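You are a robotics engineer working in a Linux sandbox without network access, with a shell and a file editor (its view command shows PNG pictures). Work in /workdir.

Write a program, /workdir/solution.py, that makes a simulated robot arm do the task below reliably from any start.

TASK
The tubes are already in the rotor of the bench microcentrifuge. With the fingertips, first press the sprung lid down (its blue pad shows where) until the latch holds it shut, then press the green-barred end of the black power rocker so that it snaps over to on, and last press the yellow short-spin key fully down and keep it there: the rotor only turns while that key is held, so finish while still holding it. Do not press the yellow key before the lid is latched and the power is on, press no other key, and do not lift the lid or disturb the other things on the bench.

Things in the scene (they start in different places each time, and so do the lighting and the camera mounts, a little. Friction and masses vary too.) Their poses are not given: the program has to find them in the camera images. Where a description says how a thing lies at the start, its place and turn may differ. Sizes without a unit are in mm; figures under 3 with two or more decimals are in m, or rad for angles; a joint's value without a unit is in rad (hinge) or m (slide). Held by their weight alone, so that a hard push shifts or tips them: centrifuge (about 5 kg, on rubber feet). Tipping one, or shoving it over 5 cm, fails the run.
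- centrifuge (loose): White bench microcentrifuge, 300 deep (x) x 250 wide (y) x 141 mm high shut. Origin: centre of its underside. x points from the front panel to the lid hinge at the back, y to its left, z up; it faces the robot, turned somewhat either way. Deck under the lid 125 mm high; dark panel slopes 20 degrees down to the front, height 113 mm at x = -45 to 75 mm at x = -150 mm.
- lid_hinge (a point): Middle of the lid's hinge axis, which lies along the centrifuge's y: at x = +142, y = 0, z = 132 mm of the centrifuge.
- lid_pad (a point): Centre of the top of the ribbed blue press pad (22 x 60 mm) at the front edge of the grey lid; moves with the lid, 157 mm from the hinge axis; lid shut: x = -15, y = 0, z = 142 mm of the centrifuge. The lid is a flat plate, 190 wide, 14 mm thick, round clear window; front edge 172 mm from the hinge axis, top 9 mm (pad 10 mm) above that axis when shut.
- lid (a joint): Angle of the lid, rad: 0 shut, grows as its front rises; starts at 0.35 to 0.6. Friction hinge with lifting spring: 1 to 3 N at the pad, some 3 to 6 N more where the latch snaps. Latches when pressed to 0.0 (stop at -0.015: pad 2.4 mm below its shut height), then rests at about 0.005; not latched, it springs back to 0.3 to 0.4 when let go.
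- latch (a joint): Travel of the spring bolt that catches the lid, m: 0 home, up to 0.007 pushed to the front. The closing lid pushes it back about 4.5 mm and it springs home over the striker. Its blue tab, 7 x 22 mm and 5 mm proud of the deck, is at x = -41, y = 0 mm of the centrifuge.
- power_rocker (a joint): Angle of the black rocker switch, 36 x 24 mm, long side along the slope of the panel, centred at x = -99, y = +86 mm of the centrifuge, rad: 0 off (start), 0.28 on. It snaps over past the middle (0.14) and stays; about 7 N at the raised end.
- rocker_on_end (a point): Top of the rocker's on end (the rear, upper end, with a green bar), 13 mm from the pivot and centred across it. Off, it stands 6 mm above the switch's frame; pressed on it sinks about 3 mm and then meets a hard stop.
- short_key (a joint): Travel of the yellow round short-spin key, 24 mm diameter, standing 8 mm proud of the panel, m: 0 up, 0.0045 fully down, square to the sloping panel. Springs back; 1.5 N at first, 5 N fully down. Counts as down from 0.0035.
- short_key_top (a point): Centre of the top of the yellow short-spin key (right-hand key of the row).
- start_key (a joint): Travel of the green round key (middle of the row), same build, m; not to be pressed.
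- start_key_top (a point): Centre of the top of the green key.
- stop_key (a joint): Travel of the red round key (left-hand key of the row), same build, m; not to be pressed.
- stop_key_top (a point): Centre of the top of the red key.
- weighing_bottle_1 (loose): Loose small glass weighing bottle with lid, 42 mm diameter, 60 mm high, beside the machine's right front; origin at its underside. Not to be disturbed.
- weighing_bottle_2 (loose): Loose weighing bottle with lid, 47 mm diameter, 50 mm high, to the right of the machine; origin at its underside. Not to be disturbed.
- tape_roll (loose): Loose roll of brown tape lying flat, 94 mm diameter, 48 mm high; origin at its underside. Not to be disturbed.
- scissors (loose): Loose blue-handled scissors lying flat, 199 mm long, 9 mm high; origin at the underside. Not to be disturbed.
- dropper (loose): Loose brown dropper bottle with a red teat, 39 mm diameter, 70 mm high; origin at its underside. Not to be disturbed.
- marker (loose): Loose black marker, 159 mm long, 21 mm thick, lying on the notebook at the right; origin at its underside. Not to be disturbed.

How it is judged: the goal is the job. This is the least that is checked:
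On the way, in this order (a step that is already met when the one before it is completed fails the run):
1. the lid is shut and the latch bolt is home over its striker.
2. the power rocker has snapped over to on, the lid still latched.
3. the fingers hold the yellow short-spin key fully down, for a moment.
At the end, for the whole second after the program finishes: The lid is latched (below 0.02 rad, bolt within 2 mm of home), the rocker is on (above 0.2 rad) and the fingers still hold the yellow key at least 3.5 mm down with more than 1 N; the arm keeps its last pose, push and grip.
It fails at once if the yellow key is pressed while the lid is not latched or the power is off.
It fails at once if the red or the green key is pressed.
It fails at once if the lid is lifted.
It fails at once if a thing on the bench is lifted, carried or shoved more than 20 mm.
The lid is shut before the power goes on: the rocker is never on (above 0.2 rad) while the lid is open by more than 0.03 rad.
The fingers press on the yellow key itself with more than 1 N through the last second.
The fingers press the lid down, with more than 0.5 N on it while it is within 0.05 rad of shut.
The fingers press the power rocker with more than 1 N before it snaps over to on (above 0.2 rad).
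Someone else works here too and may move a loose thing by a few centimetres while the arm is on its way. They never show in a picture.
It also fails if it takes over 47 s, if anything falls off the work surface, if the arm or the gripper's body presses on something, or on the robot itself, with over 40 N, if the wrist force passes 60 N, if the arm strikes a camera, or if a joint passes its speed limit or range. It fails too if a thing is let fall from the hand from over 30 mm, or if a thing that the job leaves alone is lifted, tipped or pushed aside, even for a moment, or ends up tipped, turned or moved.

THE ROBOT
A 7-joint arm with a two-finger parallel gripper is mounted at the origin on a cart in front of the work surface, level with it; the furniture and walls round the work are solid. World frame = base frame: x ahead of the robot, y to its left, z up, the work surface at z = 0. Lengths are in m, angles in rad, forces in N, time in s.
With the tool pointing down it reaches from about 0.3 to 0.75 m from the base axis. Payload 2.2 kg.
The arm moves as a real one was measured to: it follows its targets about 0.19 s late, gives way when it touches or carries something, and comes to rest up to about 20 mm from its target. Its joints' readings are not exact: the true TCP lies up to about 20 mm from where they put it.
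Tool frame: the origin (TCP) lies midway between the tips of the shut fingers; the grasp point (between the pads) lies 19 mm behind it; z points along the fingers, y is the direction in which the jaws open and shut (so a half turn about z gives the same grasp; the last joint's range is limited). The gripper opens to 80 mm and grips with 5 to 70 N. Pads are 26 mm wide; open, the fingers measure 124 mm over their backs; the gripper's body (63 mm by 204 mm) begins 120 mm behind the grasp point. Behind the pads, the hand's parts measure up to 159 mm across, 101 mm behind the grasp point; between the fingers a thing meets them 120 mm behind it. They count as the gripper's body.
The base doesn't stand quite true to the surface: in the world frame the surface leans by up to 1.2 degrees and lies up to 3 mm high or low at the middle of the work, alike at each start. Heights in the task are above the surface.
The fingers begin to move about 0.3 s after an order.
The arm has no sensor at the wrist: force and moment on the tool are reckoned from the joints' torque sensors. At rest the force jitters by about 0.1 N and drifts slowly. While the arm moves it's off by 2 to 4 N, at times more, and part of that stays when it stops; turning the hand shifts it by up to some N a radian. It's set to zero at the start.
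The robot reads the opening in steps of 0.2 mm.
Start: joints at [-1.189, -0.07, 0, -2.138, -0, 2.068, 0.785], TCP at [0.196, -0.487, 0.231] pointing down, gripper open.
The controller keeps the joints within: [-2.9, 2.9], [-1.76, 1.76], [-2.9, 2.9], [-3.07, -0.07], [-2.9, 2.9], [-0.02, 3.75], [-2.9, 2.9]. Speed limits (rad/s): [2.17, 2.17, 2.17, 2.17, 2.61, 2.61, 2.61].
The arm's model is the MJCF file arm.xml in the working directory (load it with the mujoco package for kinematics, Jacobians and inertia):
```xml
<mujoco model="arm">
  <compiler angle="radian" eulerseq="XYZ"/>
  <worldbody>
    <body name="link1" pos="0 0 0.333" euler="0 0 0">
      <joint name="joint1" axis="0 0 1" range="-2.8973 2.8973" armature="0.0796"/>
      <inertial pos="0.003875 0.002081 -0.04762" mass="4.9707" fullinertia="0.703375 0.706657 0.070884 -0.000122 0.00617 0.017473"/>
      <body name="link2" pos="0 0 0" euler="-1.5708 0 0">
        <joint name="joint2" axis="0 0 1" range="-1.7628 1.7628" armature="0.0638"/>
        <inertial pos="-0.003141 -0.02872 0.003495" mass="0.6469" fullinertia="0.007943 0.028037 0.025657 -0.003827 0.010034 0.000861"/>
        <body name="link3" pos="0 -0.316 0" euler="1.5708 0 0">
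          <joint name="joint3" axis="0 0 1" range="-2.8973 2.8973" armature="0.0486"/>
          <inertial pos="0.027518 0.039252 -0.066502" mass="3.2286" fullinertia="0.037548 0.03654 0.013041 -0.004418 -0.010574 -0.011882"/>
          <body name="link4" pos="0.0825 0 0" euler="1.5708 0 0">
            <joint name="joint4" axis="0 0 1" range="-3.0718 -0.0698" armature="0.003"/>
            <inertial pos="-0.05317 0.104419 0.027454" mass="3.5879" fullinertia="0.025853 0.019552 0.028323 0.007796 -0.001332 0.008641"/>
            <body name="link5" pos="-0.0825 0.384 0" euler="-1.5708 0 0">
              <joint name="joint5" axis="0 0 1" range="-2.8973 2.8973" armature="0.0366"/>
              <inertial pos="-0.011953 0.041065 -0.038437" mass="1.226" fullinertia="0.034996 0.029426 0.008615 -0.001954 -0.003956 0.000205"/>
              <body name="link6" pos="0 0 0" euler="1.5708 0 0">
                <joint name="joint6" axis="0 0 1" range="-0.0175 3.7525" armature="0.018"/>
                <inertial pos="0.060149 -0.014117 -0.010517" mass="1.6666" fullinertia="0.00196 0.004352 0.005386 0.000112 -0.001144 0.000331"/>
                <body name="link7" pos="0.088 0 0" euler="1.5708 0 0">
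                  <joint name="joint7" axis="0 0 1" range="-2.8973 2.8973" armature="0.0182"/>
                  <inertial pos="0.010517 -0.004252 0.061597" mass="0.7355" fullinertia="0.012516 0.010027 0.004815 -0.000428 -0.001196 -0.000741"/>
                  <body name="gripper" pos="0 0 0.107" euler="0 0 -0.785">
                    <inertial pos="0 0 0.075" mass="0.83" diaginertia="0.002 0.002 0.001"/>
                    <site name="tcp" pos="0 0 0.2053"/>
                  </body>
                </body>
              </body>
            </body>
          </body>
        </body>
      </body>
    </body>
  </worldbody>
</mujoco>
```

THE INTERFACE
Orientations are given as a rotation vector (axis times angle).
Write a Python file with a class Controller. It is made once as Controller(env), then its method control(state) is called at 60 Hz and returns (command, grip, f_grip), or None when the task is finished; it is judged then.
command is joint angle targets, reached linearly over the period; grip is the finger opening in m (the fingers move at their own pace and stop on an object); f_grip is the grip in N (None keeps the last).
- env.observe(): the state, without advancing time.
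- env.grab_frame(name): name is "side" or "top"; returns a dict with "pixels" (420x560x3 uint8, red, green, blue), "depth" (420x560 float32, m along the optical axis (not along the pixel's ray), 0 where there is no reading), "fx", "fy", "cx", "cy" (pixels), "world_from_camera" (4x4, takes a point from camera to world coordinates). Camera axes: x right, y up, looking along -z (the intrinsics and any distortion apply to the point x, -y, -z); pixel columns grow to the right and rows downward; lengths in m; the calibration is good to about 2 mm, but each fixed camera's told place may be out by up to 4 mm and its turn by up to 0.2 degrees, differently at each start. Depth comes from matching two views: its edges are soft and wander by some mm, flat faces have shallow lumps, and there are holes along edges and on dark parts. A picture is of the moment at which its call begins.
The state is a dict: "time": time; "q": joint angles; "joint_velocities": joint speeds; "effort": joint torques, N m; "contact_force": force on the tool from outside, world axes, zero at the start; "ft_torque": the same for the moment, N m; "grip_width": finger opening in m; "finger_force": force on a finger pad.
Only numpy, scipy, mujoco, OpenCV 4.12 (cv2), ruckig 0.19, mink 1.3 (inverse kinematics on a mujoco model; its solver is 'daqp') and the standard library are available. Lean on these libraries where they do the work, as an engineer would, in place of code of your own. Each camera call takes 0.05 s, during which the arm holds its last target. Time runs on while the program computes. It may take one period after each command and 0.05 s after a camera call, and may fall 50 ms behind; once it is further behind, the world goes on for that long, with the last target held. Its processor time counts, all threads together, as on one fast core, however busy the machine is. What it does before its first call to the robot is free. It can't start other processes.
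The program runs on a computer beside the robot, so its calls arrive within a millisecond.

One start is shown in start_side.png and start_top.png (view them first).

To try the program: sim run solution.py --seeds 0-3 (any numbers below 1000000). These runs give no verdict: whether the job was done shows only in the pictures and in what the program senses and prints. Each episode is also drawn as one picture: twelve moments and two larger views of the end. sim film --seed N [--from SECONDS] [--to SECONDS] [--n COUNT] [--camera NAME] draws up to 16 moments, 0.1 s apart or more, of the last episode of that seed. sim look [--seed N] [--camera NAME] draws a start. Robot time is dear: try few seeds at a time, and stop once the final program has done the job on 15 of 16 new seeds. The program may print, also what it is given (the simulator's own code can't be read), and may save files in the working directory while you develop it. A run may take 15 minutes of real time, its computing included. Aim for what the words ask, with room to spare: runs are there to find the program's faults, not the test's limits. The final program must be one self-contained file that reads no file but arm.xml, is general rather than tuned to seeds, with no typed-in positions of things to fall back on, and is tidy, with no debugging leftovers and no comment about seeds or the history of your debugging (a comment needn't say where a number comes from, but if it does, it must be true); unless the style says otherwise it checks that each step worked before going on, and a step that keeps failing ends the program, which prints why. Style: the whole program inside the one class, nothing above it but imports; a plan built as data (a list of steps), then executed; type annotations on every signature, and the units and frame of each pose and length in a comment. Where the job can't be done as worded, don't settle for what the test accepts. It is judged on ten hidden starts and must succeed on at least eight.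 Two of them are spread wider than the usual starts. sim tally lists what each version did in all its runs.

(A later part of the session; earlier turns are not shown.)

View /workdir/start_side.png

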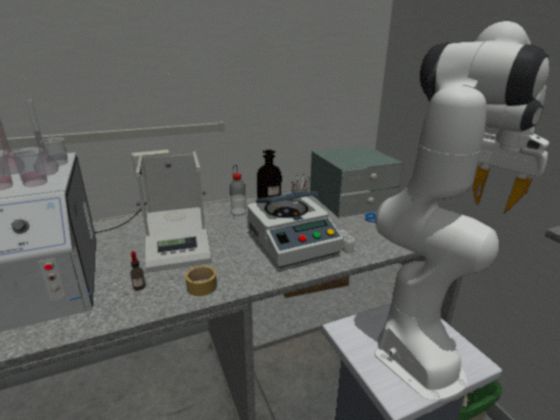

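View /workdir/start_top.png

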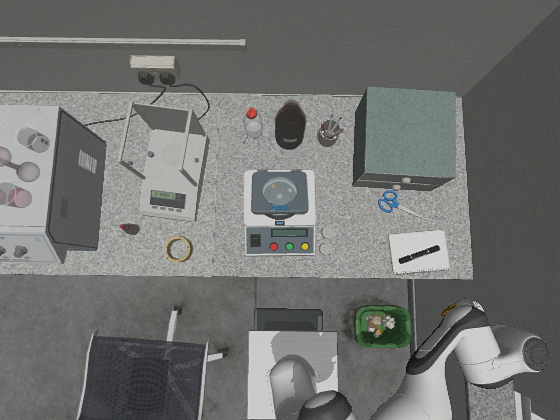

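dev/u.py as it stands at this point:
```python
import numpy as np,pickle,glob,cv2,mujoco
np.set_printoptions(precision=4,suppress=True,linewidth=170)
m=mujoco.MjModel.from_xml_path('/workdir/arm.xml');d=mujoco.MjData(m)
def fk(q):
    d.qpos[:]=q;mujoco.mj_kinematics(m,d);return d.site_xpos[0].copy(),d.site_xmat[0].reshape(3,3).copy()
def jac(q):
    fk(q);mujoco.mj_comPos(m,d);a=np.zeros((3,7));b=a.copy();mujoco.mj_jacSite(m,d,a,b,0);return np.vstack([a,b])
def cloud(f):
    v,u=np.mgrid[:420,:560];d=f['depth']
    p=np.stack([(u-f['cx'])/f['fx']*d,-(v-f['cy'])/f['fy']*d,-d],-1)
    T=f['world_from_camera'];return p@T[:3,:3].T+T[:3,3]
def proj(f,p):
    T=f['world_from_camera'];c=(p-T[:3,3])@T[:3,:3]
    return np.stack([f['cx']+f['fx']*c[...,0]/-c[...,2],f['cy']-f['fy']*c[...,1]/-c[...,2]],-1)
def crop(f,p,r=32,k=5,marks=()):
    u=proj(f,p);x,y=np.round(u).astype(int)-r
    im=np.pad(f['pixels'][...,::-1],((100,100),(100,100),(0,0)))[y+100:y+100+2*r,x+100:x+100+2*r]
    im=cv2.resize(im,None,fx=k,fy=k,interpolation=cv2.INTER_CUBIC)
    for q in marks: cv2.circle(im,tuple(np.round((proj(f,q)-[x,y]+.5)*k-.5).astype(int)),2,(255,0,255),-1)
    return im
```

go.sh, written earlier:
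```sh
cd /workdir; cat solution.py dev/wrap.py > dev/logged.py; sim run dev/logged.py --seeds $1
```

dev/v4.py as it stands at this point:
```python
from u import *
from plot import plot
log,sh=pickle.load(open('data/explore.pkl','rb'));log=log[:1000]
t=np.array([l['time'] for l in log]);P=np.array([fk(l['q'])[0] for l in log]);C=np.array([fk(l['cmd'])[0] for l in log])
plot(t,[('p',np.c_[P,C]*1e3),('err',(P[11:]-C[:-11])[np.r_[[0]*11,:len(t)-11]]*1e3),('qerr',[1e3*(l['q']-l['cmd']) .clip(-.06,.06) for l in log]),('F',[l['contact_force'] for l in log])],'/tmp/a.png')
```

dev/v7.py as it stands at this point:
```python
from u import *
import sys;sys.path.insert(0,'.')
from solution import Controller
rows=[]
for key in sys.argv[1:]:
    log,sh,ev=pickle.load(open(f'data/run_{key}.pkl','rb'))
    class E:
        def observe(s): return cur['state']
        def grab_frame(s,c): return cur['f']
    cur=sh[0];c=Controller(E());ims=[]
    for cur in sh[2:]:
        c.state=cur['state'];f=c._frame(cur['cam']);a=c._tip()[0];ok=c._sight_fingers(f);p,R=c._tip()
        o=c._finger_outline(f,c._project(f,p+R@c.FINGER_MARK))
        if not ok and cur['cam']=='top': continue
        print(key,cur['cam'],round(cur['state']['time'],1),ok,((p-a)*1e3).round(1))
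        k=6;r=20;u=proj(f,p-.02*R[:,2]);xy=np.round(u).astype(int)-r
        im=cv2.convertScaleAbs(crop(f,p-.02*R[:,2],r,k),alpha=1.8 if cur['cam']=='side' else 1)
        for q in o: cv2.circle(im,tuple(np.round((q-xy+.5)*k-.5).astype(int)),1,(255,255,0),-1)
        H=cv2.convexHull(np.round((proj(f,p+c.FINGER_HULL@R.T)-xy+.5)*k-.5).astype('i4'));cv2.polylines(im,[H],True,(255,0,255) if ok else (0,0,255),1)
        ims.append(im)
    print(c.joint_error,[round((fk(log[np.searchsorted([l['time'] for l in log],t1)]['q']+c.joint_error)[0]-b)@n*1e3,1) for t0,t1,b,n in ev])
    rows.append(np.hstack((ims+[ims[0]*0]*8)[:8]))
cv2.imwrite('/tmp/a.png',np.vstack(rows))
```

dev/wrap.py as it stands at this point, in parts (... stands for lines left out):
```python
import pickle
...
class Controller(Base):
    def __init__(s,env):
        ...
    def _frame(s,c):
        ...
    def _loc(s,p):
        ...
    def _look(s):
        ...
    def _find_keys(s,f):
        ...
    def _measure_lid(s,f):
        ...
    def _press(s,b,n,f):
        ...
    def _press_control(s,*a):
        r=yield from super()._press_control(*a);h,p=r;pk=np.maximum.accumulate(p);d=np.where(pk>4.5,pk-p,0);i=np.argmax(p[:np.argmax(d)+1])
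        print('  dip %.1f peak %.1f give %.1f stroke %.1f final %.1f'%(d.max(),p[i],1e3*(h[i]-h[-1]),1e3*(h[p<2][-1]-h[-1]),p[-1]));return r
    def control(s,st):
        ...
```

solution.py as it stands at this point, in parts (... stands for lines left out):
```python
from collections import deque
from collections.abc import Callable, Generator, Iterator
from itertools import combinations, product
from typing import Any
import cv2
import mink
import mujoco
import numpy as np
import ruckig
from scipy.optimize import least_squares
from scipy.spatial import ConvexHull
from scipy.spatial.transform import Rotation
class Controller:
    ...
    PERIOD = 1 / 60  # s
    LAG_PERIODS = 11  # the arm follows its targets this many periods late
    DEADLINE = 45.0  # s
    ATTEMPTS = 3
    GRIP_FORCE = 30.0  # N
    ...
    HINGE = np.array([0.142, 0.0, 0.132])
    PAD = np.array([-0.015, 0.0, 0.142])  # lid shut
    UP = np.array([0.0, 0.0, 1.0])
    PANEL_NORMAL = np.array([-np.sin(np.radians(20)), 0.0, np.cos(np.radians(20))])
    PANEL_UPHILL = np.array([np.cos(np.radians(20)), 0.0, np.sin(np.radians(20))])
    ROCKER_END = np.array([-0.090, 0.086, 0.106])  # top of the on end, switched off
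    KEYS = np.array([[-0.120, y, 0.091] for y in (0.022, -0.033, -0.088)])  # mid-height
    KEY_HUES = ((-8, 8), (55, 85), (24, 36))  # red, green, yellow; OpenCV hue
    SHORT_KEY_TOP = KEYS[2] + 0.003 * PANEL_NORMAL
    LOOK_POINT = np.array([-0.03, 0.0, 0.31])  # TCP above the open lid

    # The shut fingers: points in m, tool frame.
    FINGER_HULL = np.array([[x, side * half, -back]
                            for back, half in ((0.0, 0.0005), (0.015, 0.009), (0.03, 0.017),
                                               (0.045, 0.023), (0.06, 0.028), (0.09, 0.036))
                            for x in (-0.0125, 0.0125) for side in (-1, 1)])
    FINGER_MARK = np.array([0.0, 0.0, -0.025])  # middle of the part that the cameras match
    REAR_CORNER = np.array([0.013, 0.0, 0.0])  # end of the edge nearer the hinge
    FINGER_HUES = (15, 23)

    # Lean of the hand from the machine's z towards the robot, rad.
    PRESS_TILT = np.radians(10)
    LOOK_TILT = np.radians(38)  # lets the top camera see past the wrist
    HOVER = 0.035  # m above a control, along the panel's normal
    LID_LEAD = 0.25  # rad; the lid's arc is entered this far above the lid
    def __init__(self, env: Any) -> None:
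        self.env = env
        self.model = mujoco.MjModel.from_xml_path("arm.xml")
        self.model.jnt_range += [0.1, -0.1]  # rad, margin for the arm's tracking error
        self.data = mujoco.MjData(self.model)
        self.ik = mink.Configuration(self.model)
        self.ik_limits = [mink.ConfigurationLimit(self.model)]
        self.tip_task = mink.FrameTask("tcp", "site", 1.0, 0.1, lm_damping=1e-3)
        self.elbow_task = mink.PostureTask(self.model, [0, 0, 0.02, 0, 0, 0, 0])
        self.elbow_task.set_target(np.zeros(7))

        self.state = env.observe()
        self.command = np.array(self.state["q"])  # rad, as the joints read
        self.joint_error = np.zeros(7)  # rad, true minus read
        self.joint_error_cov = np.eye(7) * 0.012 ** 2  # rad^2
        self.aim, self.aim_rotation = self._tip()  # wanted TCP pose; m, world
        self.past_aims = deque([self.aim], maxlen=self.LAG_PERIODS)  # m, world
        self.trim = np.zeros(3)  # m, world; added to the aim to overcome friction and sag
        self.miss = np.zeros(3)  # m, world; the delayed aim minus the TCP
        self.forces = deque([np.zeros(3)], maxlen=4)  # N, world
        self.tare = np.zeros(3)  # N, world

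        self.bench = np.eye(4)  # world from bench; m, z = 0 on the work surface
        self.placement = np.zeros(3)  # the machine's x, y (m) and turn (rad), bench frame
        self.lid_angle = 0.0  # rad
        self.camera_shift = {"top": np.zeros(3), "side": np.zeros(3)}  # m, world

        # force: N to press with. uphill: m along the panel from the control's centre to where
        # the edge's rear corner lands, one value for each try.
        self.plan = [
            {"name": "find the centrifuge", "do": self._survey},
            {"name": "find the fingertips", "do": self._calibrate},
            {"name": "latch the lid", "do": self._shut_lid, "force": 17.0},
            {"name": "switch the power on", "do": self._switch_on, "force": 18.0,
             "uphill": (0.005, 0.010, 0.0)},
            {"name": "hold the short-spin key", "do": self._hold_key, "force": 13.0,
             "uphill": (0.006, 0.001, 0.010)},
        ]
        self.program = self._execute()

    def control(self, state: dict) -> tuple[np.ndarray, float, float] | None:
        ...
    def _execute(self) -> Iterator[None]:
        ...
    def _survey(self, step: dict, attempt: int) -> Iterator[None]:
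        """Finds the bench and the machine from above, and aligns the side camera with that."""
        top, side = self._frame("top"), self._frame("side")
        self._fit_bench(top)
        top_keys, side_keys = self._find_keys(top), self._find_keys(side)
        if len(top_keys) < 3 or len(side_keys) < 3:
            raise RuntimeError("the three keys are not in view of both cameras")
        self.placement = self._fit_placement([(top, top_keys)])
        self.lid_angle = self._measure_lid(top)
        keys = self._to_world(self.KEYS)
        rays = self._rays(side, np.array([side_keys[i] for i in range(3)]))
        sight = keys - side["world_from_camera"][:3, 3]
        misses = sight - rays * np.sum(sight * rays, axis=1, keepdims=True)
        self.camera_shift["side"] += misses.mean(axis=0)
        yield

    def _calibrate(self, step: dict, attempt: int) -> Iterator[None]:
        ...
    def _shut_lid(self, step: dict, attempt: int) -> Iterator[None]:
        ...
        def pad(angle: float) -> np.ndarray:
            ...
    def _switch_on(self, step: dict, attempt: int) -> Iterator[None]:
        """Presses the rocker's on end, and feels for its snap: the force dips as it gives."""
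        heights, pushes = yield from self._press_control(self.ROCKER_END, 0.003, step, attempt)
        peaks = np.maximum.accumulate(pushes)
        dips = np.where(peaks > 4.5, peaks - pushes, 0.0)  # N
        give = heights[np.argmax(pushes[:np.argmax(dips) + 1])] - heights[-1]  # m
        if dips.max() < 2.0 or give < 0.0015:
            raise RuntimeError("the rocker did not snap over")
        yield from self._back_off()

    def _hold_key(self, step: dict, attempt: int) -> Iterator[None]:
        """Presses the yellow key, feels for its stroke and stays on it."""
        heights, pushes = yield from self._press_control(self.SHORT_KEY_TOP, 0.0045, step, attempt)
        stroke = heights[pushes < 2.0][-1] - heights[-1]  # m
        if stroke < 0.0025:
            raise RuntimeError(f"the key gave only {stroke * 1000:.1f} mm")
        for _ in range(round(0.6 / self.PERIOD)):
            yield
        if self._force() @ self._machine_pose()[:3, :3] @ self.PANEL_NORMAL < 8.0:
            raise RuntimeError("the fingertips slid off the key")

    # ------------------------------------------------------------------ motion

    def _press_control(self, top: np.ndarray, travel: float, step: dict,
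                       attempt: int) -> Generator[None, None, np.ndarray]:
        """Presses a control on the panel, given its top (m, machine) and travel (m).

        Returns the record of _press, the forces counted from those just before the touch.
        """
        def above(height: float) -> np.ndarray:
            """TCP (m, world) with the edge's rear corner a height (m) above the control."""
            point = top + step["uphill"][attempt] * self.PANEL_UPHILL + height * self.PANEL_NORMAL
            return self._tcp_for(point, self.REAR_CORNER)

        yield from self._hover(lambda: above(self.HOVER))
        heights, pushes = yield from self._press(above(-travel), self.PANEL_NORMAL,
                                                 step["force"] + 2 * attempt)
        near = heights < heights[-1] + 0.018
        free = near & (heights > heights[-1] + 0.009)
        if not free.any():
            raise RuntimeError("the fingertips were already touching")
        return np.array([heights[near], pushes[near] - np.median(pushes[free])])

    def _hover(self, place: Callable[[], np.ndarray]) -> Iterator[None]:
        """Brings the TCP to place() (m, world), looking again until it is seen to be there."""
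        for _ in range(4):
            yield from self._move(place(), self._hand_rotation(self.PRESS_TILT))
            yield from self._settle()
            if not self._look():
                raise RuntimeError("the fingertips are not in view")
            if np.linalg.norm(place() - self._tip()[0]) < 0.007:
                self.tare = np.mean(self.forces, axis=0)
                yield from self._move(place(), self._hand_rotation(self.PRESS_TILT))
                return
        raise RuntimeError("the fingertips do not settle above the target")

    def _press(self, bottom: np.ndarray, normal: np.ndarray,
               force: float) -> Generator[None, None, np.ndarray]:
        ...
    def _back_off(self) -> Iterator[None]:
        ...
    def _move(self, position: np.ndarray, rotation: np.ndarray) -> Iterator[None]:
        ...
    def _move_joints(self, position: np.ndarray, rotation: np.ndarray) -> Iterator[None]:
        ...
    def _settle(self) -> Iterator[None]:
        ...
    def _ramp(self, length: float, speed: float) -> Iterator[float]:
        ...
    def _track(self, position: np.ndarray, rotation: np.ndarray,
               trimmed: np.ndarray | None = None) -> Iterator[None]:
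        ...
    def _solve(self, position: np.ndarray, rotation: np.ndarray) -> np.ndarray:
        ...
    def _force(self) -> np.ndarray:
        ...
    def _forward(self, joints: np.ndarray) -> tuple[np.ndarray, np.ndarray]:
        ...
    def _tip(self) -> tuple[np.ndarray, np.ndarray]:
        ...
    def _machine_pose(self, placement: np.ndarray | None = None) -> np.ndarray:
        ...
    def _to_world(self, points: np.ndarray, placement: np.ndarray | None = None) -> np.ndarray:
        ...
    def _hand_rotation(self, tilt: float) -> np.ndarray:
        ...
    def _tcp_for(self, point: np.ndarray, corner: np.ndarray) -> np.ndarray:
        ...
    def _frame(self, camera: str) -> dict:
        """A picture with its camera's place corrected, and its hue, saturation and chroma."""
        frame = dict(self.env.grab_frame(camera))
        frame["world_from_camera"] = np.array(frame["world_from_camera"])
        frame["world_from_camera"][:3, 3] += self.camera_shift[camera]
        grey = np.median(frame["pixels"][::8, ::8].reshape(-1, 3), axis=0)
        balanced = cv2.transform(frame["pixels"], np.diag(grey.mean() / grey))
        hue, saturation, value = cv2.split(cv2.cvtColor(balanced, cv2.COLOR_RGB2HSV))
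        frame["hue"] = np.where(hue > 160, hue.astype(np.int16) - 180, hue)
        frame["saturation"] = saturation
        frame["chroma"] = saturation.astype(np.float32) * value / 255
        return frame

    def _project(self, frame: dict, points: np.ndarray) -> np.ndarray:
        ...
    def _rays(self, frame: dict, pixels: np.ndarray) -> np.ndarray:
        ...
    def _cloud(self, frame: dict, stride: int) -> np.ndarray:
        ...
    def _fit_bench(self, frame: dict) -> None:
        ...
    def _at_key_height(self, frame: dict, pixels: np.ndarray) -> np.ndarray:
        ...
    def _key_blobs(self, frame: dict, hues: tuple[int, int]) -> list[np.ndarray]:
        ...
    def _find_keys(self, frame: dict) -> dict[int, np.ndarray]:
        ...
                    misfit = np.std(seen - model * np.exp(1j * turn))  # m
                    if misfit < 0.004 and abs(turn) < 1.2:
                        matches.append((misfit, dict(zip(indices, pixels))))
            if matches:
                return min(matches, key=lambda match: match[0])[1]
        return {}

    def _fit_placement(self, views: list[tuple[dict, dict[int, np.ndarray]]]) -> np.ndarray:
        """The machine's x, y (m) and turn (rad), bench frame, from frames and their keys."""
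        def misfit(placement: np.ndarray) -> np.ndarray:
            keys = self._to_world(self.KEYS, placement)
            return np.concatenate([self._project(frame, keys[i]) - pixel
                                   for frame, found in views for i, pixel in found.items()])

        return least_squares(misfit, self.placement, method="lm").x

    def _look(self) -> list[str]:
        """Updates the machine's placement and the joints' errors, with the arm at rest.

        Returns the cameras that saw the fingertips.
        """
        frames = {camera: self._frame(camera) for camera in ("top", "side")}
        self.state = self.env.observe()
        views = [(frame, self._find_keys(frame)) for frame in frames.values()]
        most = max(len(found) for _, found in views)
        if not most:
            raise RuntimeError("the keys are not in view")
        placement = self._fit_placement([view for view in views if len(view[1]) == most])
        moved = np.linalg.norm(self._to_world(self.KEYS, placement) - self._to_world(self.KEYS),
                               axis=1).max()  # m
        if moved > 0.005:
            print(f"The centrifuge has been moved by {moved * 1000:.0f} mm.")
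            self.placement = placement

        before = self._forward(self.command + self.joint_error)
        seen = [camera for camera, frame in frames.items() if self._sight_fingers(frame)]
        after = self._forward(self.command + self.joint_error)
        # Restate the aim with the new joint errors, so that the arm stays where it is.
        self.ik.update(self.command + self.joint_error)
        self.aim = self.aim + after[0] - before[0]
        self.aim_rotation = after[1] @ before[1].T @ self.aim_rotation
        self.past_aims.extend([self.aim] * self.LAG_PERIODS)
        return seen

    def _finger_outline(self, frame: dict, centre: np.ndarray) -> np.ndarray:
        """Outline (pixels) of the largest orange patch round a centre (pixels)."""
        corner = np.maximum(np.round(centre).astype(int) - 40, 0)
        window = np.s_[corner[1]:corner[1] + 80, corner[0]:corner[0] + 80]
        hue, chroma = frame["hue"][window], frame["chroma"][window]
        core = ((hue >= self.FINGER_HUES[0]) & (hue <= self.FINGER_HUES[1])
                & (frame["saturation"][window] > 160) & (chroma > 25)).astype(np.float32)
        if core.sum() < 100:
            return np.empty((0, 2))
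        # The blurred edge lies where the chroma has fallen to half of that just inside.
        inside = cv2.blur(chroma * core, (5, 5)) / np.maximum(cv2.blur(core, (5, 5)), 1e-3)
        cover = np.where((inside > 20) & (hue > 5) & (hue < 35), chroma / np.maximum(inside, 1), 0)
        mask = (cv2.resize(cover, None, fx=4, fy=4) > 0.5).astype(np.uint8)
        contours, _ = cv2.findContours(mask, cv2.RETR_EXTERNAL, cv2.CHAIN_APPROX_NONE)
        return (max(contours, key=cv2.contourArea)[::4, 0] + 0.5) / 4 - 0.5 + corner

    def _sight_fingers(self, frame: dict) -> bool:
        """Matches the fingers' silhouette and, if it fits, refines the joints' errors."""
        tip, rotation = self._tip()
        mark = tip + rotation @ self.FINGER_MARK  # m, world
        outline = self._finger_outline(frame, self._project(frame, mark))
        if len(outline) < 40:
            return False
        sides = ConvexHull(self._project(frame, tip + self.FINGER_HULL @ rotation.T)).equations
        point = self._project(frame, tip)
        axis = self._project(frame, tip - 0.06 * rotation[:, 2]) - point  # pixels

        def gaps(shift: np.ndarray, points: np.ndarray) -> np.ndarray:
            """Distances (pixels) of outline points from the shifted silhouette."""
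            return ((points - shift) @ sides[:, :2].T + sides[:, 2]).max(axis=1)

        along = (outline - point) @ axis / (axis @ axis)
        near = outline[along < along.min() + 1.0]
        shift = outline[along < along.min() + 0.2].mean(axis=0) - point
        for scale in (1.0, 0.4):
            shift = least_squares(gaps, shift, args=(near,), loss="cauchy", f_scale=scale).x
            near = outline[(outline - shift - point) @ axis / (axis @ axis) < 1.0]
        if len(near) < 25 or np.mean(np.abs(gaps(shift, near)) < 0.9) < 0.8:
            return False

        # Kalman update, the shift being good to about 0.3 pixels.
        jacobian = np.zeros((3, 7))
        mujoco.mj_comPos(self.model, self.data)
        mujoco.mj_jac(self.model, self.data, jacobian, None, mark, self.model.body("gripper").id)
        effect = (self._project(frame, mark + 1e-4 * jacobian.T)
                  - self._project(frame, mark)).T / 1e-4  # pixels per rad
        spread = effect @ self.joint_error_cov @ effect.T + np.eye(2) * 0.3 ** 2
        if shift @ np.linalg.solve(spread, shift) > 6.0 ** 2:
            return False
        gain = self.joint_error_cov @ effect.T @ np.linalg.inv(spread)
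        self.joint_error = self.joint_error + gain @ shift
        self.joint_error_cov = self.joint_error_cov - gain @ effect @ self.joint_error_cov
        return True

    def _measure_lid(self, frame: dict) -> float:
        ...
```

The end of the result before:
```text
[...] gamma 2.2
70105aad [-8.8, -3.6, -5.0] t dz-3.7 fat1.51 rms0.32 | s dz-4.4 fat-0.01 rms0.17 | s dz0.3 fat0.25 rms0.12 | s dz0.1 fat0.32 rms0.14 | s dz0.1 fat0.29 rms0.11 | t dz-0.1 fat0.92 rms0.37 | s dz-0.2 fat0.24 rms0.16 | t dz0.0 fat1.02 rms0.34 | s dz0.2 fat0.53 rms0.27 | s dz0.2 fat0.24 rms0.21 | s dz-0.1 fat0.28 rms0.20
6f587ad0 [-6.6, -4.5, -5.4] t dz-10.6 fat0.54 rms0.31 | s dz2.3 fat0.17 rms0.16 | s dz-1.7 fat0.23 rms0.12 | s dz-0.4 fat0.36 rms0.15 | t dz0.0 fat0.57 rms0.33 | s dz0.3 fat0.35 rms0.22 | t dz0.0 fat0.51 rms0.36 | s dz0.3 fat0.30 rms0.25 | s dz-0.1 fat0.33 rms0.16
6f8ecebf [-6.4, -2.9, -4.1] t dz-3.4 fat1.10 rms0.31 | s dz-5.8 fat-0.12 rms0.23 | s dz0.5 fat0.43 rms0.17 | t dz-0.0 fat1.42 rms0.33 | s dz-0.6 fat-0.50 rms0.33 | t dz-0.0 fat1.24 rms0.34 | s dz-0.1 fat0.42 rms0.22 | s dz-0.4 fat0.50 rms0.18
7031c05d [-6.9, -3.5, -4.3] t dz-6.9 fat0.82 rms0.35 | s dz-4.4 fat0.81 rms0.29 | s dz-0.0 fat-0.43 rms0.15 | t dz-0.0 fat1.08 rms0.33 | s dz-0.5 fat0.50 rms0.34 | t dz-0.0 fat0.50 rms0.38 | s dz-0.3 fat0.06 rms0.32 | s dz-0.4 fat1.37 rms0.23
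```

```bash
cd /workdir; python - <<'E'
s=open('solution.py').read()
def rep(a,b):
    global s
    assert s.count(a)==1,a
    s=s.replace(a,b)
rep('''        frame["saturation"] = saturation
''','''        frame["saturation"], frame["balanced"] = saturation, balanced
''')
rep('''        hue, chroma = frame["hue"][window], frame["chroma"][window]
''','''        hue = frame["hue"][window]
''')
rep('''(frame["saturation"][window] > 160) & (chroma > 25)).astype(np.float32)''','''(frame["saturation"][window] > 160) & (frame["chroma"][window] > 25))''')
i=s.index("        # The blurred edge");j=s.index("        mask = (cv2.resize")
s=s[:i]+'''        # The blurred edge lies where red minus blue, in linear light, is half of that inside.
        light = (frame["balanced"][window] / 255.0) ** 2.2
        orange = light[..., 0] - light[..., 2]
        weight = cv2.blur(core.astype(float), (5, 5))
        inside = cv2.blur(orange * core, (5, 5)) / np.maximum(weight, 1e-3)
        cover = np.where((weight > 0.02) & (hue > 5) & (hue < 35),
                         orange / np.maximum(inside, 1e-3), 0.0)
'''+s[j:]
open('solution.py','w').write(s)
E
cat > dev/v9.py <<'E'
from u import *
import sys;sys.path.insert(0,'.')
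from solution import Controller
from scipy.optimize import least_squares
from scipy.spatial import ConvexHull
obs=[];J0=[]
class E:
    def observe(s): return cur['state']
    def grab_frame(s,c): return cur['f']
_,ex=pickle.load(open('data/explore.pkl','rb'))
keys=['70105aad','6f587ad0','6f8ecebf','7031c05d']
for r,key in enumerate(keys):
    log,sh,ev=pickle.load(open(f'data/run_{key}.pkl','rb'));cur=sh[0];c=Controller(E())
    L=[s for s in sh[2:] if s['state']['time']<ev[-1][0]]
    if r==0:
        for e in ex[1:]:
            for cam in('top','side'): L.append(dict(cam=cam,state=e['state'],f=dict(e[cam],world_from_camera=sh[2+(cam=='side')]['f']['world_from_camera'])))
    for cur in L:
        c.state=cur['state'];f=c._frame(cur['cam'])
        if not c._sight_fingers(f): continue
        p,R=c._tip();o=c._finger_outline(f,c._project(f,p+R@c.FINGER_MARK));t0=proj(f,p);ax=proj(f,p-.06*R[:,2])-t0
        obs.append((r,cur['cam'],f,c.state['q'],o[(o-t0)@ax/(ax@ax)<1]))
    J0.append(c.joint_error)
S=np.array([0,.015,.03,.045,.06,.075,.09])
def F(x,each=False):
    h=x[0]+x[1]*S*10+x[2]*S*S*100;M=np.array([[a*x[3],b*hh,-ss+x[4]] for ss,hh in zip(S,h) for a in(-1,1) for b in(-1,1)]);o=[]
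    for r,cam,f,q,e in obs:
        p,R=fk(q+x[5+7*r:12+7*r]);H=ConvexHull(proj(f,p+M@R.T)).equations;o.append((e@H[:,:2].T+H[:,2]).max(1))
    return o if each else np.concatenate(o+[x[5:]/.012*.5])
r=least_squares(F,np.r_[.002,.063,-.027,.013,0,np.ravel(J0)],loss='soft_l1',f_scale=.3,x_scale=.01,max_nfev=30);x=r.x
print(x[:5],x[0]+x[1]*S*10+x[2]*S*S*100);print(x[5:].reshape(-1,7))
print([(o[0],o[1][0],round(float(np.sqrt(np.mean(e**2))),2)) for o,e in zip(obs,F(x,1))])
for r,key in enumerate(keys):
    log,sh,ev=pickle.load(open(f'data/run_{key}.pkl','rb'))
    print(np.array([(fk(log[np.searchsorted([l['time'] for l in log],t1)]['q']+x[5+7*r:12+7*r])[0]-b)@n*1e3 for t0,t1,b,n in ev]))
E
python dev/v9.py
```

```text
[ 0.0024  0.0557 -0.0163  0.0129 -0.0016] [0.0024 0.0104 0.0176 0.0241 0.0299 0.035  0.0393]
[[ 0.0019  0.0053  0.0074 -0.0022  0.029  -0.01   -0.0053]
 [ 0.0267 -0.0057 -0.0072 -0.0188  0.0113 -0.0038  0.0014]
 [-0.0002  0.0096  0.0127 -0.0035  0.0118 -0.0051 -0.0013]
 [-0.0256  0.0063  0.029  -0.0124  0.0173 -0.0002 -0.0041]]
[(0, 't', 0.33), (0, 's', 0.28), (0, 's', 0.3), (0, 's', 0.27), (0, 's', 0.2), (0, 't', 0.33), (0, 's', 0.29), (0, 't', 0.32), (0, 's', 0.46), (0, 's', 0.45), (0, 's', 0.21), (0, 's', 0.51), (0, 's', 0.32), (0, 's', 0.28), (0, 's', 0.3), (0, 's', 0.28), (0, 's', 0.41), (0, 's', 0.39), (0, 's', 0.28), (0, 's', 0.21), (0, 't', 0.56), (0, 's', 0.76), (0, 't', 1.08), (0, 's', 0.31), (0, 't', 0.84), (0, 's', 0.32), (1, 't', 0.26), (1, 's', 0.39), (1, 's', 0.24), (1, 's', 0.23), (1, 't', 0.34), (1, 's', 0.28), (1, 't', 0.32), (1, 's', 0.45), (1, 's', 0.16), (2, 't', 0.27), (2, 's', 0.34), (2, 's', 0.18), (2, 't', 0.29), (2, 's', 0.5), (2, 't', 0.29), (2, 's', 0.33), (2, 's', 0.36), (3, 't', 0.27), (3, 's', 0.27), (3, 's', 0.22), (3, 't', 0.25), (3, 's', 0.39), (3, 't', 0.28), (3, 's', 0.44), (3, 's', 0.36)]
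[-7.4044 -2.5466 -3.9539]
[-5.7325 -3.7404 -4.5496]
[-4.4806 -1.3836 -2.5461]
[-4.7907 -1.6595 -2.9209]
```

```bash
cd /workdir; python - <<'E'
s=open('solution.py').read()
def rep(a,b):
    global s
    assert s.count(a)==1,a
    s=s.replace(a,b)
def between(a,b,new):
    global s
    i=s.index(a);j=s.index(b,i);s=s[:i]+new+s[j:]
between("    FINGER_HULL","    FINGER_MARK",'''    FINGER_HULL = np.array([[x, side * half, -back]
                            for back, half in ((0.001, 0.002), (0.016, 0.0102), (0.031, 0.0174),
                                               (0.046, 0.024), (0.061, 0.030), (0.090, 0.039))
                            for x in (-0.013, 0.013) for side in (-1, 1)])
''')
rep('''        self.lid_angle = 0.0''','''        self.key_sightings = []  # (frame, key index, pixel) since the machine last moved
        self.lid_angle = 0.0''')
rep('''        if len(top_keys) < 3 or len(side_keys) < 3:
            raise RuntimeError("the three keys are not in view of both cameras")
        self.placement = self._fit_placement([(top, top_keys)])
''','''        if len(top_keys) < 3 or not side_keys:
            raise RuntimeError("the keys are not in view of both cameras")
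        self._place_machine([(top, index, pixel) for index, pixel in top_keys.items()])
''')
rep('''        keys = self._to_world(self.KEYS)
        rays = self._rays(side, np.array([side_keys[i] for i in range(3)]))''','''        keys = self._to_world(self.KEYS[list(side_keys)])  # m, world
        rays = self._rays(side, np.array(list(side_keys.values())))''')
between("    def _fit_placement","    def _look",'''    def _place_machine(self, sightings: list[tuple[dict, int, np.ndarray]]) -> None:
        """Fits the placement to new (frame, key index, pixel), and to older ones if they agree."""
        def misfit(placement: np.ndarray, used: list[tuple[dict, int, np.ndarray]]) -> np.ndarray:
            """Pixels from each sighting to where the placement puts its key."""
            keys = self._to_world(self.KEYS, placement)  # m, world
            return np.concatenate([self._project(frame, keys[index]) - pixel
                                   for frame, index, pixel in used])

        gaps = np.linalg.norm(misfit(self.placement, sightings).reshape(-1, 2), axis=1)
        if np.median(gaps) > 1.0:
            if self.key_sightings:
                print("The centrifuge has been moved.")
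            self.key_sightings = []
            self.placement = least_squares(misfit, self.placement, args=(sightings,)).x
        self.key_sightings += sightings
        self.placement = least_squares(misfit, self.placement, args=(self.key_sightings,),
                                       loss="cauchy", f_scale=0.3, x_scale="jac").x

''')
between("        views = [(frame","        before = ",'''        sightings = [(frame, index, pixel) for frame in frames.values()
                     for index, pixel in self._find_keys(frame).items()]
        if not sightings:
            raise RuntimeError("the keys are not in view")
        self._place_machine(sightings)

''')
rep("np.where(peaks > 4.5,","np.where(peaks > 3.0,")
between("        near = heights < heights[-1] + 0.018","    def _hover",'''        left = heights - heights[-1]  # m of travel still to come
        near, free = left < 0.009, (left >= 0.009) & (left < 0.018)
        if not free.any():
            raise RuntimeError("the fingertips were already touching")
        start = np.argmax(near) - 1
        return np.array([heights[start:], pushes[start:] - np.median(pushes[free])])

''')
rep("        Returns the record of _press, the forces counted from those just before the touch.","        Returns _press's record of the last 9 mm, the forces counted from those just before.")
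rep("stroke = heights[pushes < 2.0][-1] - heights[-1]  # m","stroke = heights[pushes < 2.0].min(initial=heights[0]) - heights[-1]  # m")
rep("np.diag(grey.mean() / grey)","np.diag(max(grey.mean(), 85.0) / grey)")
open('solution.py','w').write(s)
s=open('dev/wrap.py').read();rep("pk>4.5","pk>3");rep("h[p<2][-1]","h[p<2].min(initial=h[0])")
open('dev/wrap.py','w').write(s)
E
cat > dev/v10.py <<'E'
# replay of saved frames under other lighting; side-only placement error
from u import *
import sys,time;sys.path.insert(0,'.')
from solution import Controller
for fn in sorted(glob.glob('data/run_*')):
  log,sh,ev=pickle.load(open(fn,'rb'));print(fn,[np.median(s['f']['pixels'].reshape(-1,3),0) for s in sh[:2]])
  for gain in ([1,1,1],[.6,.6,.6],[1.3,1.3,1.3],[1.1,1,.85],[.88,1,1.12]):
    class E:
        def observe(s): return st
        def grab_frame(s,c): return dict(fr[c],pixels=np.clip(fr[c]['pixels']*np.array(gain),0,255).astype('u1'))
    pairs=[(a,b) for a,b in zip(sh,sh[1:]) if a['cam']=='top' and b['cam']=='side' and b['state']['time']<ev[-1][0]]
    out=[];e=[]
    for i,(a,b) in enumerate(pairs):
        fr=dict(top=a['f'],side=b['f']);st=b['state']
        try:
            if i==0: c=Controller(E());list(c._survey({},0));R0=c._to_world(c.ROCKER_END);continue
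            c.camera_shift['side']*=0;c.state=st;out.append(''.join(x[0] for x in c._look()))
            f=c._frame('side');k=c._find_keys(f);out[-1]+=str(len(k))
            sv=c.placement,c.key_sightings;c.key_sightings=[];c._place_machine([(f,*x) for x in k.items()]);e.append(np.linalg.norm(c._to_world(c.ROCKER_END)-R0));c.placement,c.key_sightings=sv
        except RuntimeError as x: out.append(str(x))
    print('  ',gain,out,((c._to_world(c.ROCKER_END)-R0)*1e3).round(1),((c._tip()[0]-fk(st['q'])[0])*1e3).round(1),(np.array(e)*1e3).round(1))
E
python dev/v10.py
```

```text
data/run_6f587ad0.pkl [array([114., 113., 108.]), array([108., 108., 103.])]
   [1, 1, 1] ['ts3', 's3', 's3', 'ts3', 's3', 's3'] [-0.1  0.  -0. ] [-8.1 12.1 -5.8] [0.8 0.1 0.2 1.7 0.3 0.1]
   [0.6, 0.6, 0.6] ['ts3', 's3', 's3', 'ts3', 's3', 's3'] [0.1 0.  0. ] [-8.  12.1 -5.8] [1.1 0.1 0.5 1.2 0.1 0.2]
   [1.3, 1.3, 1.3] ['ts3', 's3', 's3', 'ts3', 's3', 's3'] [-0.1 -0.  -0. ] [-8.  12.1 -5.9] [0.7 0.1 0.1 1.8 0.  0.2]
   [1.1, 1, 0.85] ['ts3', 's3', 's3', 'ts3', 's3', 's3'] [-0.1  0.  -0. ] [-8.  12.1 -5.9] [0.7 0.1 0.4 1.4 0.3 0.2]
   [0.88, 1, 1.12] ['ts3', 's3', 's3', 'ts3', 's3', 's3'] [-0.  0.  0.] [-8.  12.1 -5.8] [0.9 0.1 0.2 1.5 0.  0.1]
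data/run_6f8ecebf.pkl [array([127., 127., 123.]), array([108., 110., 108.])]
   [1, 1, 1] ['ts3', 's3', 'ts3', 's3', 's3'] [-0.6  0.2 -0. ] [-3.7  7.5 -6.8] [1.  1.4 0.9 1.1 0.9]
   [0.6, 0.6, 0.6] ['ts3', 's3', 'ts3', 's3', 's3'] [-0.5  0.2 -0. ] [-3.8  7.6 -6.8] [0.6 1.1 0.5 0.4 0.8]
   [1.3, 1.3, 1.3] ['ts3', 's3', 'ts3', 's3', 's3'] [-0.7  0.1 -0. ] [-3.7  7.5 -6.9] [1.2 1.3 1.  2.  0.9]
   [1.1, 1, 0.85] ['ts3', 's3', 'ts3', 's3', 's3'] [-0.7  0.2 -0. ] [-3.6  7.5 -6.6] [0.9 1.4 0.7 1.7 0.8]
   [0.88, 1, 1.12] ['ts3', 's3', 'ts3', 's3', 's3'] [-0.6  0.1 -0. ] [-3.6  7.5 -6.8] [1.1 1.1 1.  1.3 0.8]
data/run_70105aad.pkl [array([125., 125., 123.]), array([ 98., 101.,  98.])]
   [1, 1, 1] ['ts3', 's3', 's3', 's3', 'ts3', 's3', 's3', 's3'] [-0.3  0.  -0. ] [-4.3  7.  -5.1] [3.5 1.6 1.3 1.1 1.6 0.7 2.8 0.6]
   [0.6, 0.6, 0.6] ['ts3', 's3', 's3', 's2', 'ts3', 's3', 's2', 's3'] [-0.3  0.  -0. ] [-4.2  6.9 -5. ] [4.1 1.  1.4 1.4 1.9 0.8 2.2 0.5]
   [1.3, 1.3, 1.3] ['ts3', 's3', 's3', 's3', 'ts3', 's3', 's3', 's3'] [-0.2 -0.  -0. ] [-4.3  7.  -5.2] [3.8 1.6 1.4 1.2 1.7 0.7 2.8 0.6]
   [1.1, 1, 0.85] ['ts3', 's3', 's3', 's3', 'ts3', 's3', 's3', 's3'] [-0.3  0.  -0. ] [-4.2  6.9 -5.1] [4.1 1.4 1.2 1.1 1.8 0.8 2.7 0.6]
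   [0.88, 1, 1.12] ['ts3', 's3', 's3', 's3', 'ts3', 's3', 's3', 's3'] [-0.3  0.  -0. ] [-4.3  7.  -5.1] [3.4 1.6 1.3 1.1 1.6 0.7 2.7 0.6]
data/run_7031c05d.pkl [array([117., 116., 115.]), array([93., 94., 91.])]
   [1, 1, 1] ['ts3', 's3', 'ts3', 's3', 's3'] [-0.3  0.1 -0. ] [-8.3  2.4 -8. ] [0.7 1.2 0.6 2.4 0.5]
   [0.6, 0.6, 0.6] ['ts3', 's3', 'ts3', 's3', 's3'] [-0.3  0.  -0. ] [-8.3  2.4 -8. ] [2.3 1.1 0.4 1.7 0.6]
   [1.3, 1.3, 1.3] ['ts3', 's3', 'ts3', 's3', 's3'] [-0.3  0.1 -0. ] [-8.3  2.4 -8.1] [1.4 1.2 0.6 2.9 0.2]
   [1.1, 1, 0.85] ['ts3', 's3', 'ts3', 's3', 's3'] [-0.2  0.1 -0. ] [-8.3  2.4 -8. ] [1.3 1.8 0.9 2.3 0.1]
   [0.88, 1, 1.12] ['ts3', 's3', 'ts3', 's3', 's3'] [-0.2  0.  -0. ] [-8.4  2.5 -8.2] [1.5 1.2 0.2 2.1 0.2]
```

```bash
cd /workdir; sh dev/go.sh 4-7
```

```text
seed 4: ran (30.57 s, 0.07 s of it while the program computed)
  peaks (forces smoothed over 0.04 s; joint_speed as a share of its limit): {'wrist_N': 19.26, 'joint_speed': 0.43}
  printed:
      lid 0.565
    0.1 s, done: find the centrifuge
      look t=4.2 ['top', 'side'] upd [ -9.5   3.1 -12.7] off [ -9.5   3.2 -12.8] err [-0.4  0.2 -1.2] [ 0.619  0.056 -0.119] [0, 3]
    4.2 s, done: find the fingertips
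      look t=6.8 ['side'] upd [-0.3  3.  -1.3] off [-11.    8.8 -12.5] err [ 1.8 -1.  -0.5] [ 0.619  0.056 -0.118] [3, 3]
      press end err [-1.6  0.3 -5.4] F [-7.4 -0.6 16.9] q4 -2.13
      look t=15.6 ['top', 'side'] upd [ 0.  -0.2 -0.1] off [-10.5   3.4 -13.3] err [-2.  -0.7  0.8] [ 0.619  0.056 -0.118] [0, 3]
      lid -0.013
    15.6 s, done: latch the lid
      look t=17.7 ['side'] upd [-0.2  0.2 -0. ] off [-14.2   2.3 -10.5] err [ 1.9  1.4 -1.2] [ 0.619  0.056 -0.118] [2, 3]
      press end err [ 2.2  0.5 -1.6] F [-10.8  -1.4  14.9] q4 -2.35
      dip 5.4 peak 7.0 give 4.6 stroke 1.7 final 16.4
    22.9 s, done: switch the power on
      look t=25.0 ['side'] upd [ 0.2 -0.3  0.1] off [-12.9   6.  -10. ] err [-1.8 -0.2  0.1] [ 0.619  0.056 -0.118] [2, 3]
      press end err [ 1.5  0.1 -3.1] F [-7.2 -1.4 11.6] q4 -2.61
      dip 0.2 peak 3.9 give 3.0 stroke 6.0 final 12.0
    29.2 s, done: hold the short-spin key
      key 6f377cd7
seed 5: ran (30.32 s, 0.06 s of it while the program computed)
  peaks (forces smoothed over 0.04 s; joint_speed as a share of its limit): {'wrist_N': 18.28, 'joint_speed': 0.44}
  printed:
      lid 0.556
    0.1 s, done: find the centrifuge
      look t=4.1 ['top', 'side'] upd [-6.4  2.9 -8.9] off [-6.4  2.9 -9.1] err [-0.3  0.1 -1.1] [ 0.611 -0.022 -0.349] [0, 3]
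    4.1 s, done: find the fingertips
      look t=6.7 ['side'] upd [-0.6  4.3 -0.7] off [-7.7  9.6 -9.2] err [ 2.  -0.4  0. ] [ 0.611 -0.023 -0.351] [3, 3]
      press end err [-1.9  0.2 -3.9] F [-8.2  0.8 16.9] q4 -2.18
      look t=15.3 ['top', 'side'] upd [ 0.1 -0.2  0. ] off [-7.1  3.2 -9.5] err [-1.8 -0.7  1.5] [ 0.611 -0.023 -0.351] [0, 3]
      lid -0.023
    15.3 s, done: latch the lid
      look t=17.4 ['side'] upd [-0.3  0.1 -0.3] off [-10.8   4.   -7.9] err [ 2.2  1.4 -1.1] [ 0.611 -0.023 -0.351] [2, 3]
      press end err [ 1.6  0.5 -0.1] F [-7.3 -0.9 16.6] q4 -2.35
      dip 5.7 peak 7.1 give 4.9 stroke 1.3 final 16.9
    22.8 s, done: switch the power on
      look t=25.0 ['side'] upd [ 0.2 -0.1  0.1] off [-9.4  5.9 -7.4] err [-2.  -0.   0.7] [ 0.611 -0.023 -0.352] [2, 3]
      press end err [ 1.1  0.2 -2.3] F [-7.5  1.5 11. ] q4 -2.68
      dip 0.2 peak 4.6 give 1.3 stroke 4.8 final 11.2
    29.0 s, done: hold the short-spin key
      key 6f5dc05c
seed 6: ran (12.22 s, 0.05 s of it while the program computed)
  peaks (forces smoothed over 0.04 s; joint_speed as a share of its limit): {'wrist_N': 2.55, 'joint_speed': 0.43}
  printed:
      lid 0.555
    0.1 s, done: find the centrifuge
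      look t=4.3 ['side'] upd [-2.5 -1.6 -6.5] off [-2.6 -1.5 -6.8] err [-0.2  0.2 -1.1] [0.58  0.08  0.076] [0, 3]
    Could not find the fingertips (try 1): the fingertips were seen only by ['side']
      look t=7.2 ['side'] upd [ 0.1 -1.1  0. ] off [-2.3 -2.2 -7.1] err [ 1.1  0.8 -0.2] [0.58  0.08  0.075] [0, 3]
    Could not find the fingertips (try 2): the fingertips were seen only by ['side']
      look t=10.0 ['side'] upd [ 0.4 -1.1  0.2] off [-1.7 -3.5 -6.9] err [ 1.6 -1.3 -1.2] [0.58  0.08  0.074] [0, 3]
    Could not find the fingertips (try 3): the fingertips were seen only by ['side']
    Stopped: failed 3 times to find the fingertips.
      key 6eb5414f
seed 7: ran (31.32 s, 0.07 s of it while the program computed)
  peaks (forces smoothed over 0.04 s; joint_speed as a share of its limit): {'wrist_N': 19.57, 'joint_speed': 0.44}
  printed:
      lid 0.443
    0.1 s, done: find the centrifuge
      look t=4.5 ['top', 'side'] upd [-4.7  1.8 -6.6] off [-4.7  1.8 -6.9] err [-0.2  0.1 -1. ] [ 0.578  0.093 -0.294] [0, 3]
    4.5 s, done: find the fingertips
      look t=7.6 ['side'] upd [-2.3  5.1 -1.3] off [-8.   8.8 -7.4] err [-0.3 -0.2 -0.3] [ 0.578  0.093 -0.293] [0, 3]
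      press end err [-1.4  0.2 -4.6] F [-8.  -0.6 17.1] q4 -2.27
      look t=16.0 ['top', 'side'] upd [-0.1 -0.2 -0.3] off [-5.7  1.9 -7.2] err [-2.1  1.3  1.1] [ 0.577  0.093 -0.292] [0, 3]
      lid -0.028
    16.0 s, done: latch the lid
      look t=18.1 ['side'] upd [-0.5  0.  -0.4] off [-10.    3.2  -6.6] err [ 2.1  1.4 -1.1] [ 0.577  0.093 -0.29 ] [2, 3]
      press end err [ 1.8  0.6 -1.2] F [-8.2 -2.3 16.3] q4 -2.37
      dip 5.0 peak 7.4 give 4.8 stroke 6.0 final 17.1
    23.5 s, done: switch the power on
      look t=25.7 ['side'] upd [ 1.7 -0.4  0.7] off [-7.1  3.  -5.2] err [-1.8 -0.2  1.6] [ 0.578  0.093 -0.291] [3, 3]
      press end err [ 1.1  0.3 -2.5] F [-8.2  2.2 10.9] q4 -2.78
      dip 0.1 peak 5.6 give 1.4 stroke 5.9 final 14.9
    29.9 s, done: hold the short-spin key
      key 6fd5b85c
seed 4 drawn, picture: /workdir/pics/film_15_4.png
seed 5 drawn, picture: /workdir/pics/film_15_5.png
seed 6 drawn, picture: /workdir/pics/film_15_6.png
seed 7 drawn, picture: /workdir/pics/film_15_7.png
4 run
```

```bash
cd /workdir; cat > dev/v11.py <<'E'
from u import *
import sys;sys.path.insert(0,'.')
from solution import Controller
rows=[]
for key in sys.argv[1:]:
    log,sh,ev=pickle.load(open(f'data/run_{key}.pkl','rb'))
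    class E:
        def observe(s): return cur['state']
        def grab_frame(s,c): return cur['f']
    cur=sh[0];c=Controller(E());ims=[]
    for cur in sh[2:]:
        c.state=cur['state'];f=c._frame(cur['cam']);a=c._tip()[0];ok=c._sight_fingers(f);p,R=c._tip()
        o=c._finger_outline(f,c._project(f,p+R@c.FINGER_MARK))
        if cur['cam']=='side' or len(o)<5: continue
        k=10;r=22;u=proj(f,p-.03*R[:,2]);xy=np.round(u).astype(int)-r
        im=crop(f,p-.03*R[:,2],r,k)
        for q in o: cv2.circle(im,tuple(np.round((q-xy+.5)*k-.5).astype(int)),2,(255,255,0),-1)
        H=cv2.convexHull(np.round((proj(f,p+c.FINGER_HULL@R.T)-xy+.5)*k-.5).astype('i4'));cv2.polylines(im,[H],True,(255,0,255) if ok else (0,0,255),1)
        ims.append(im);print(key,ok,len(o),np.median(f['saturation'][xy[1]+r-2:xy[1]+r+2,xy[0]+r-2:xy[0]+r+2]),np.median(f['hue'][xy[1]+r-2:xy[1]+r+2,xy[0]+r-2:xy[0]+r+2]))
    rows.append(np.hstack((ims+[ims[0]*0]*3)[:3]))
cv2.imwrite('/tmp/a.png',np.vstack(rows))
E
python dev/v11.py 6eb5414f 6fd5b85c
```

View /tmp/a.png

```text
Traceback (most recent call last):
  File "/workdir/dev/v11.py", line 20, in <module>
    rows.append(np.hstack((ims+[ims[0]*0]*3)[:3]))
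                                ~~~^^^
IndexError: list index out of range
```

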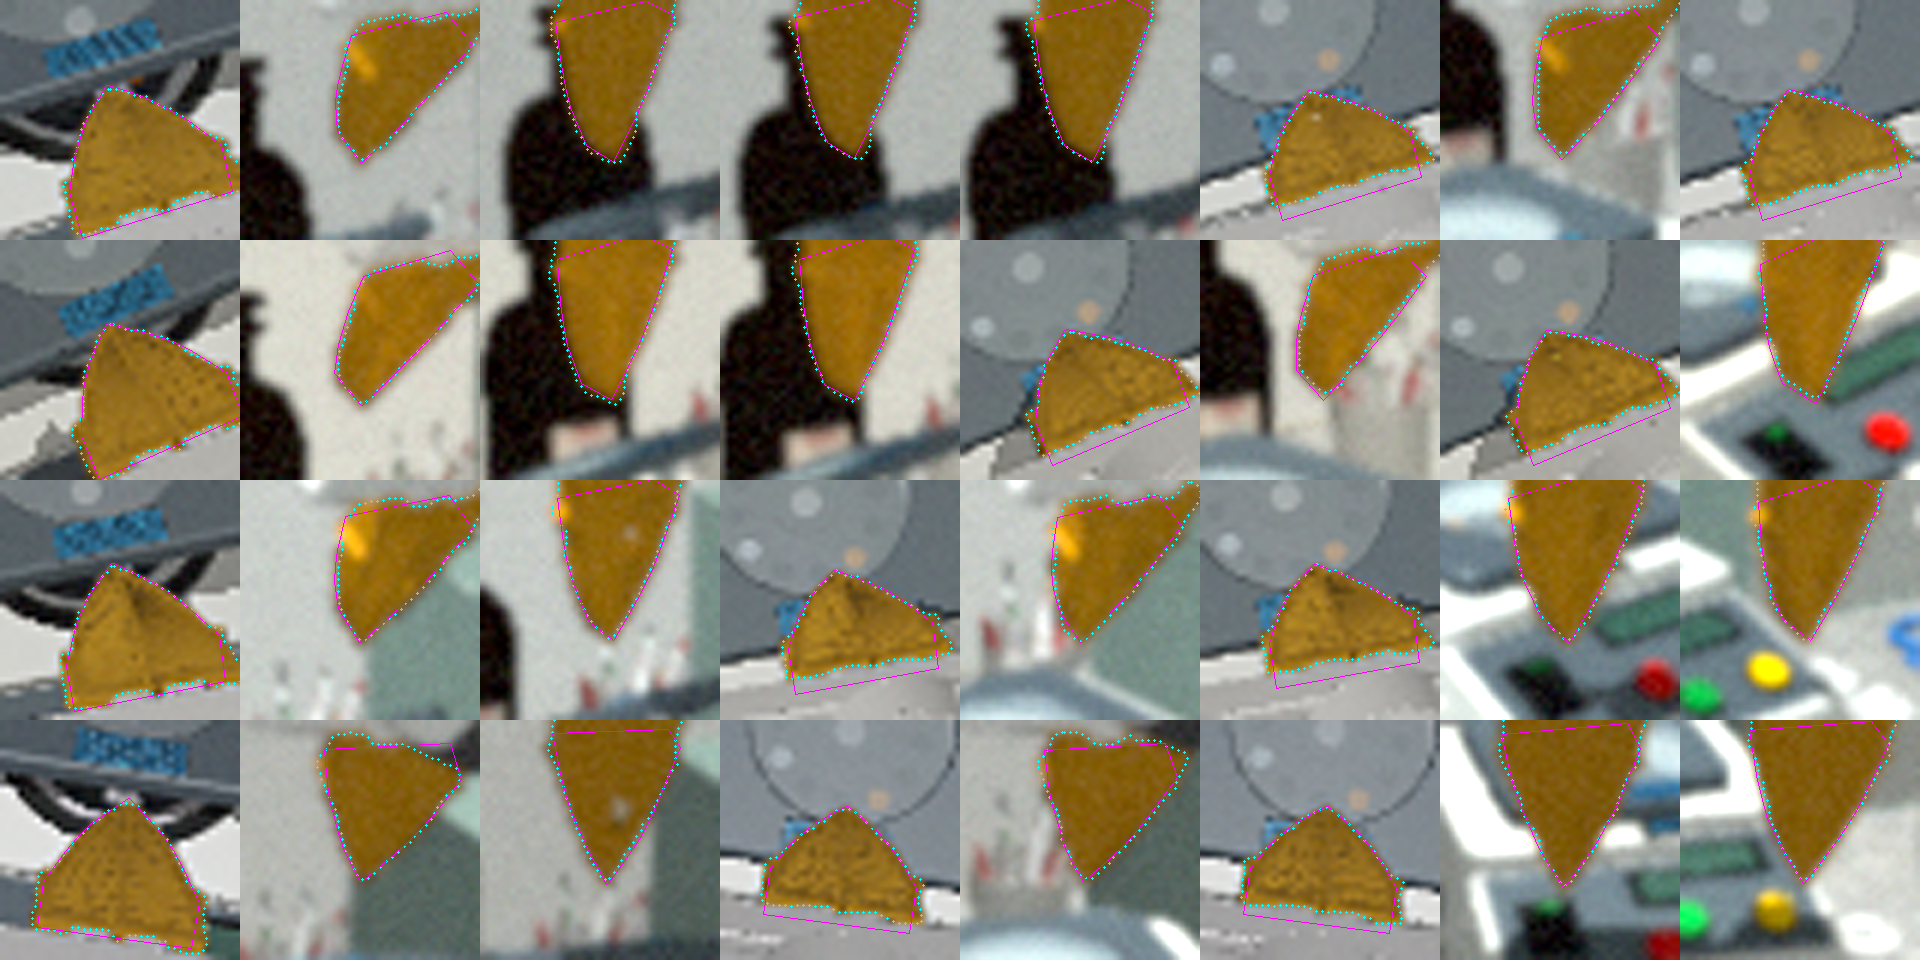

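```bash
cd /workdir; cat > dev/v12.py <<'E'
from u import *
log,sh,ev=pickle.load(open('data/run_6eb5414f.pkl','rb'));ims=[]
for s in sh[2::2]:
    p,R=fk(s['state']['q']);f=s['f'];ims.append(crop(f,p,50,5));u=np.round(proj(f,p-.03*R[:,2])).astype(int)
    px=f['pixels'][u[1]-2:u[1]+3,u[0]-2:u[0]+3];print(np.median(px.reshape(-1,3),0),np.median(cv2.cvtColor(px,cv2.COLOR_RGB2HSV).reshape(-1,3),0),np.median(f['pixels'].reshape(-1,3),0),f['world_from_camera'][:3,3])
cv2.imwrite('/tmp/a.png',np.hstack(ims))
E
python dev/v12.py
```

View /tmp/a.png

```text
[131. 101.  56.] [ 18. 144. 131.] [95. 95. 94.] [0.3433 0.0478 1.4662]
[133. 101.  56.] [ 18. 148. 133.] [95. 95. 94.] [0.3433 0.0478 1.4662]
[127.  99.  57.] [ 18. 141. 127.] [95. 95. 94.] [0.3433 0.0478 1.4662]
```

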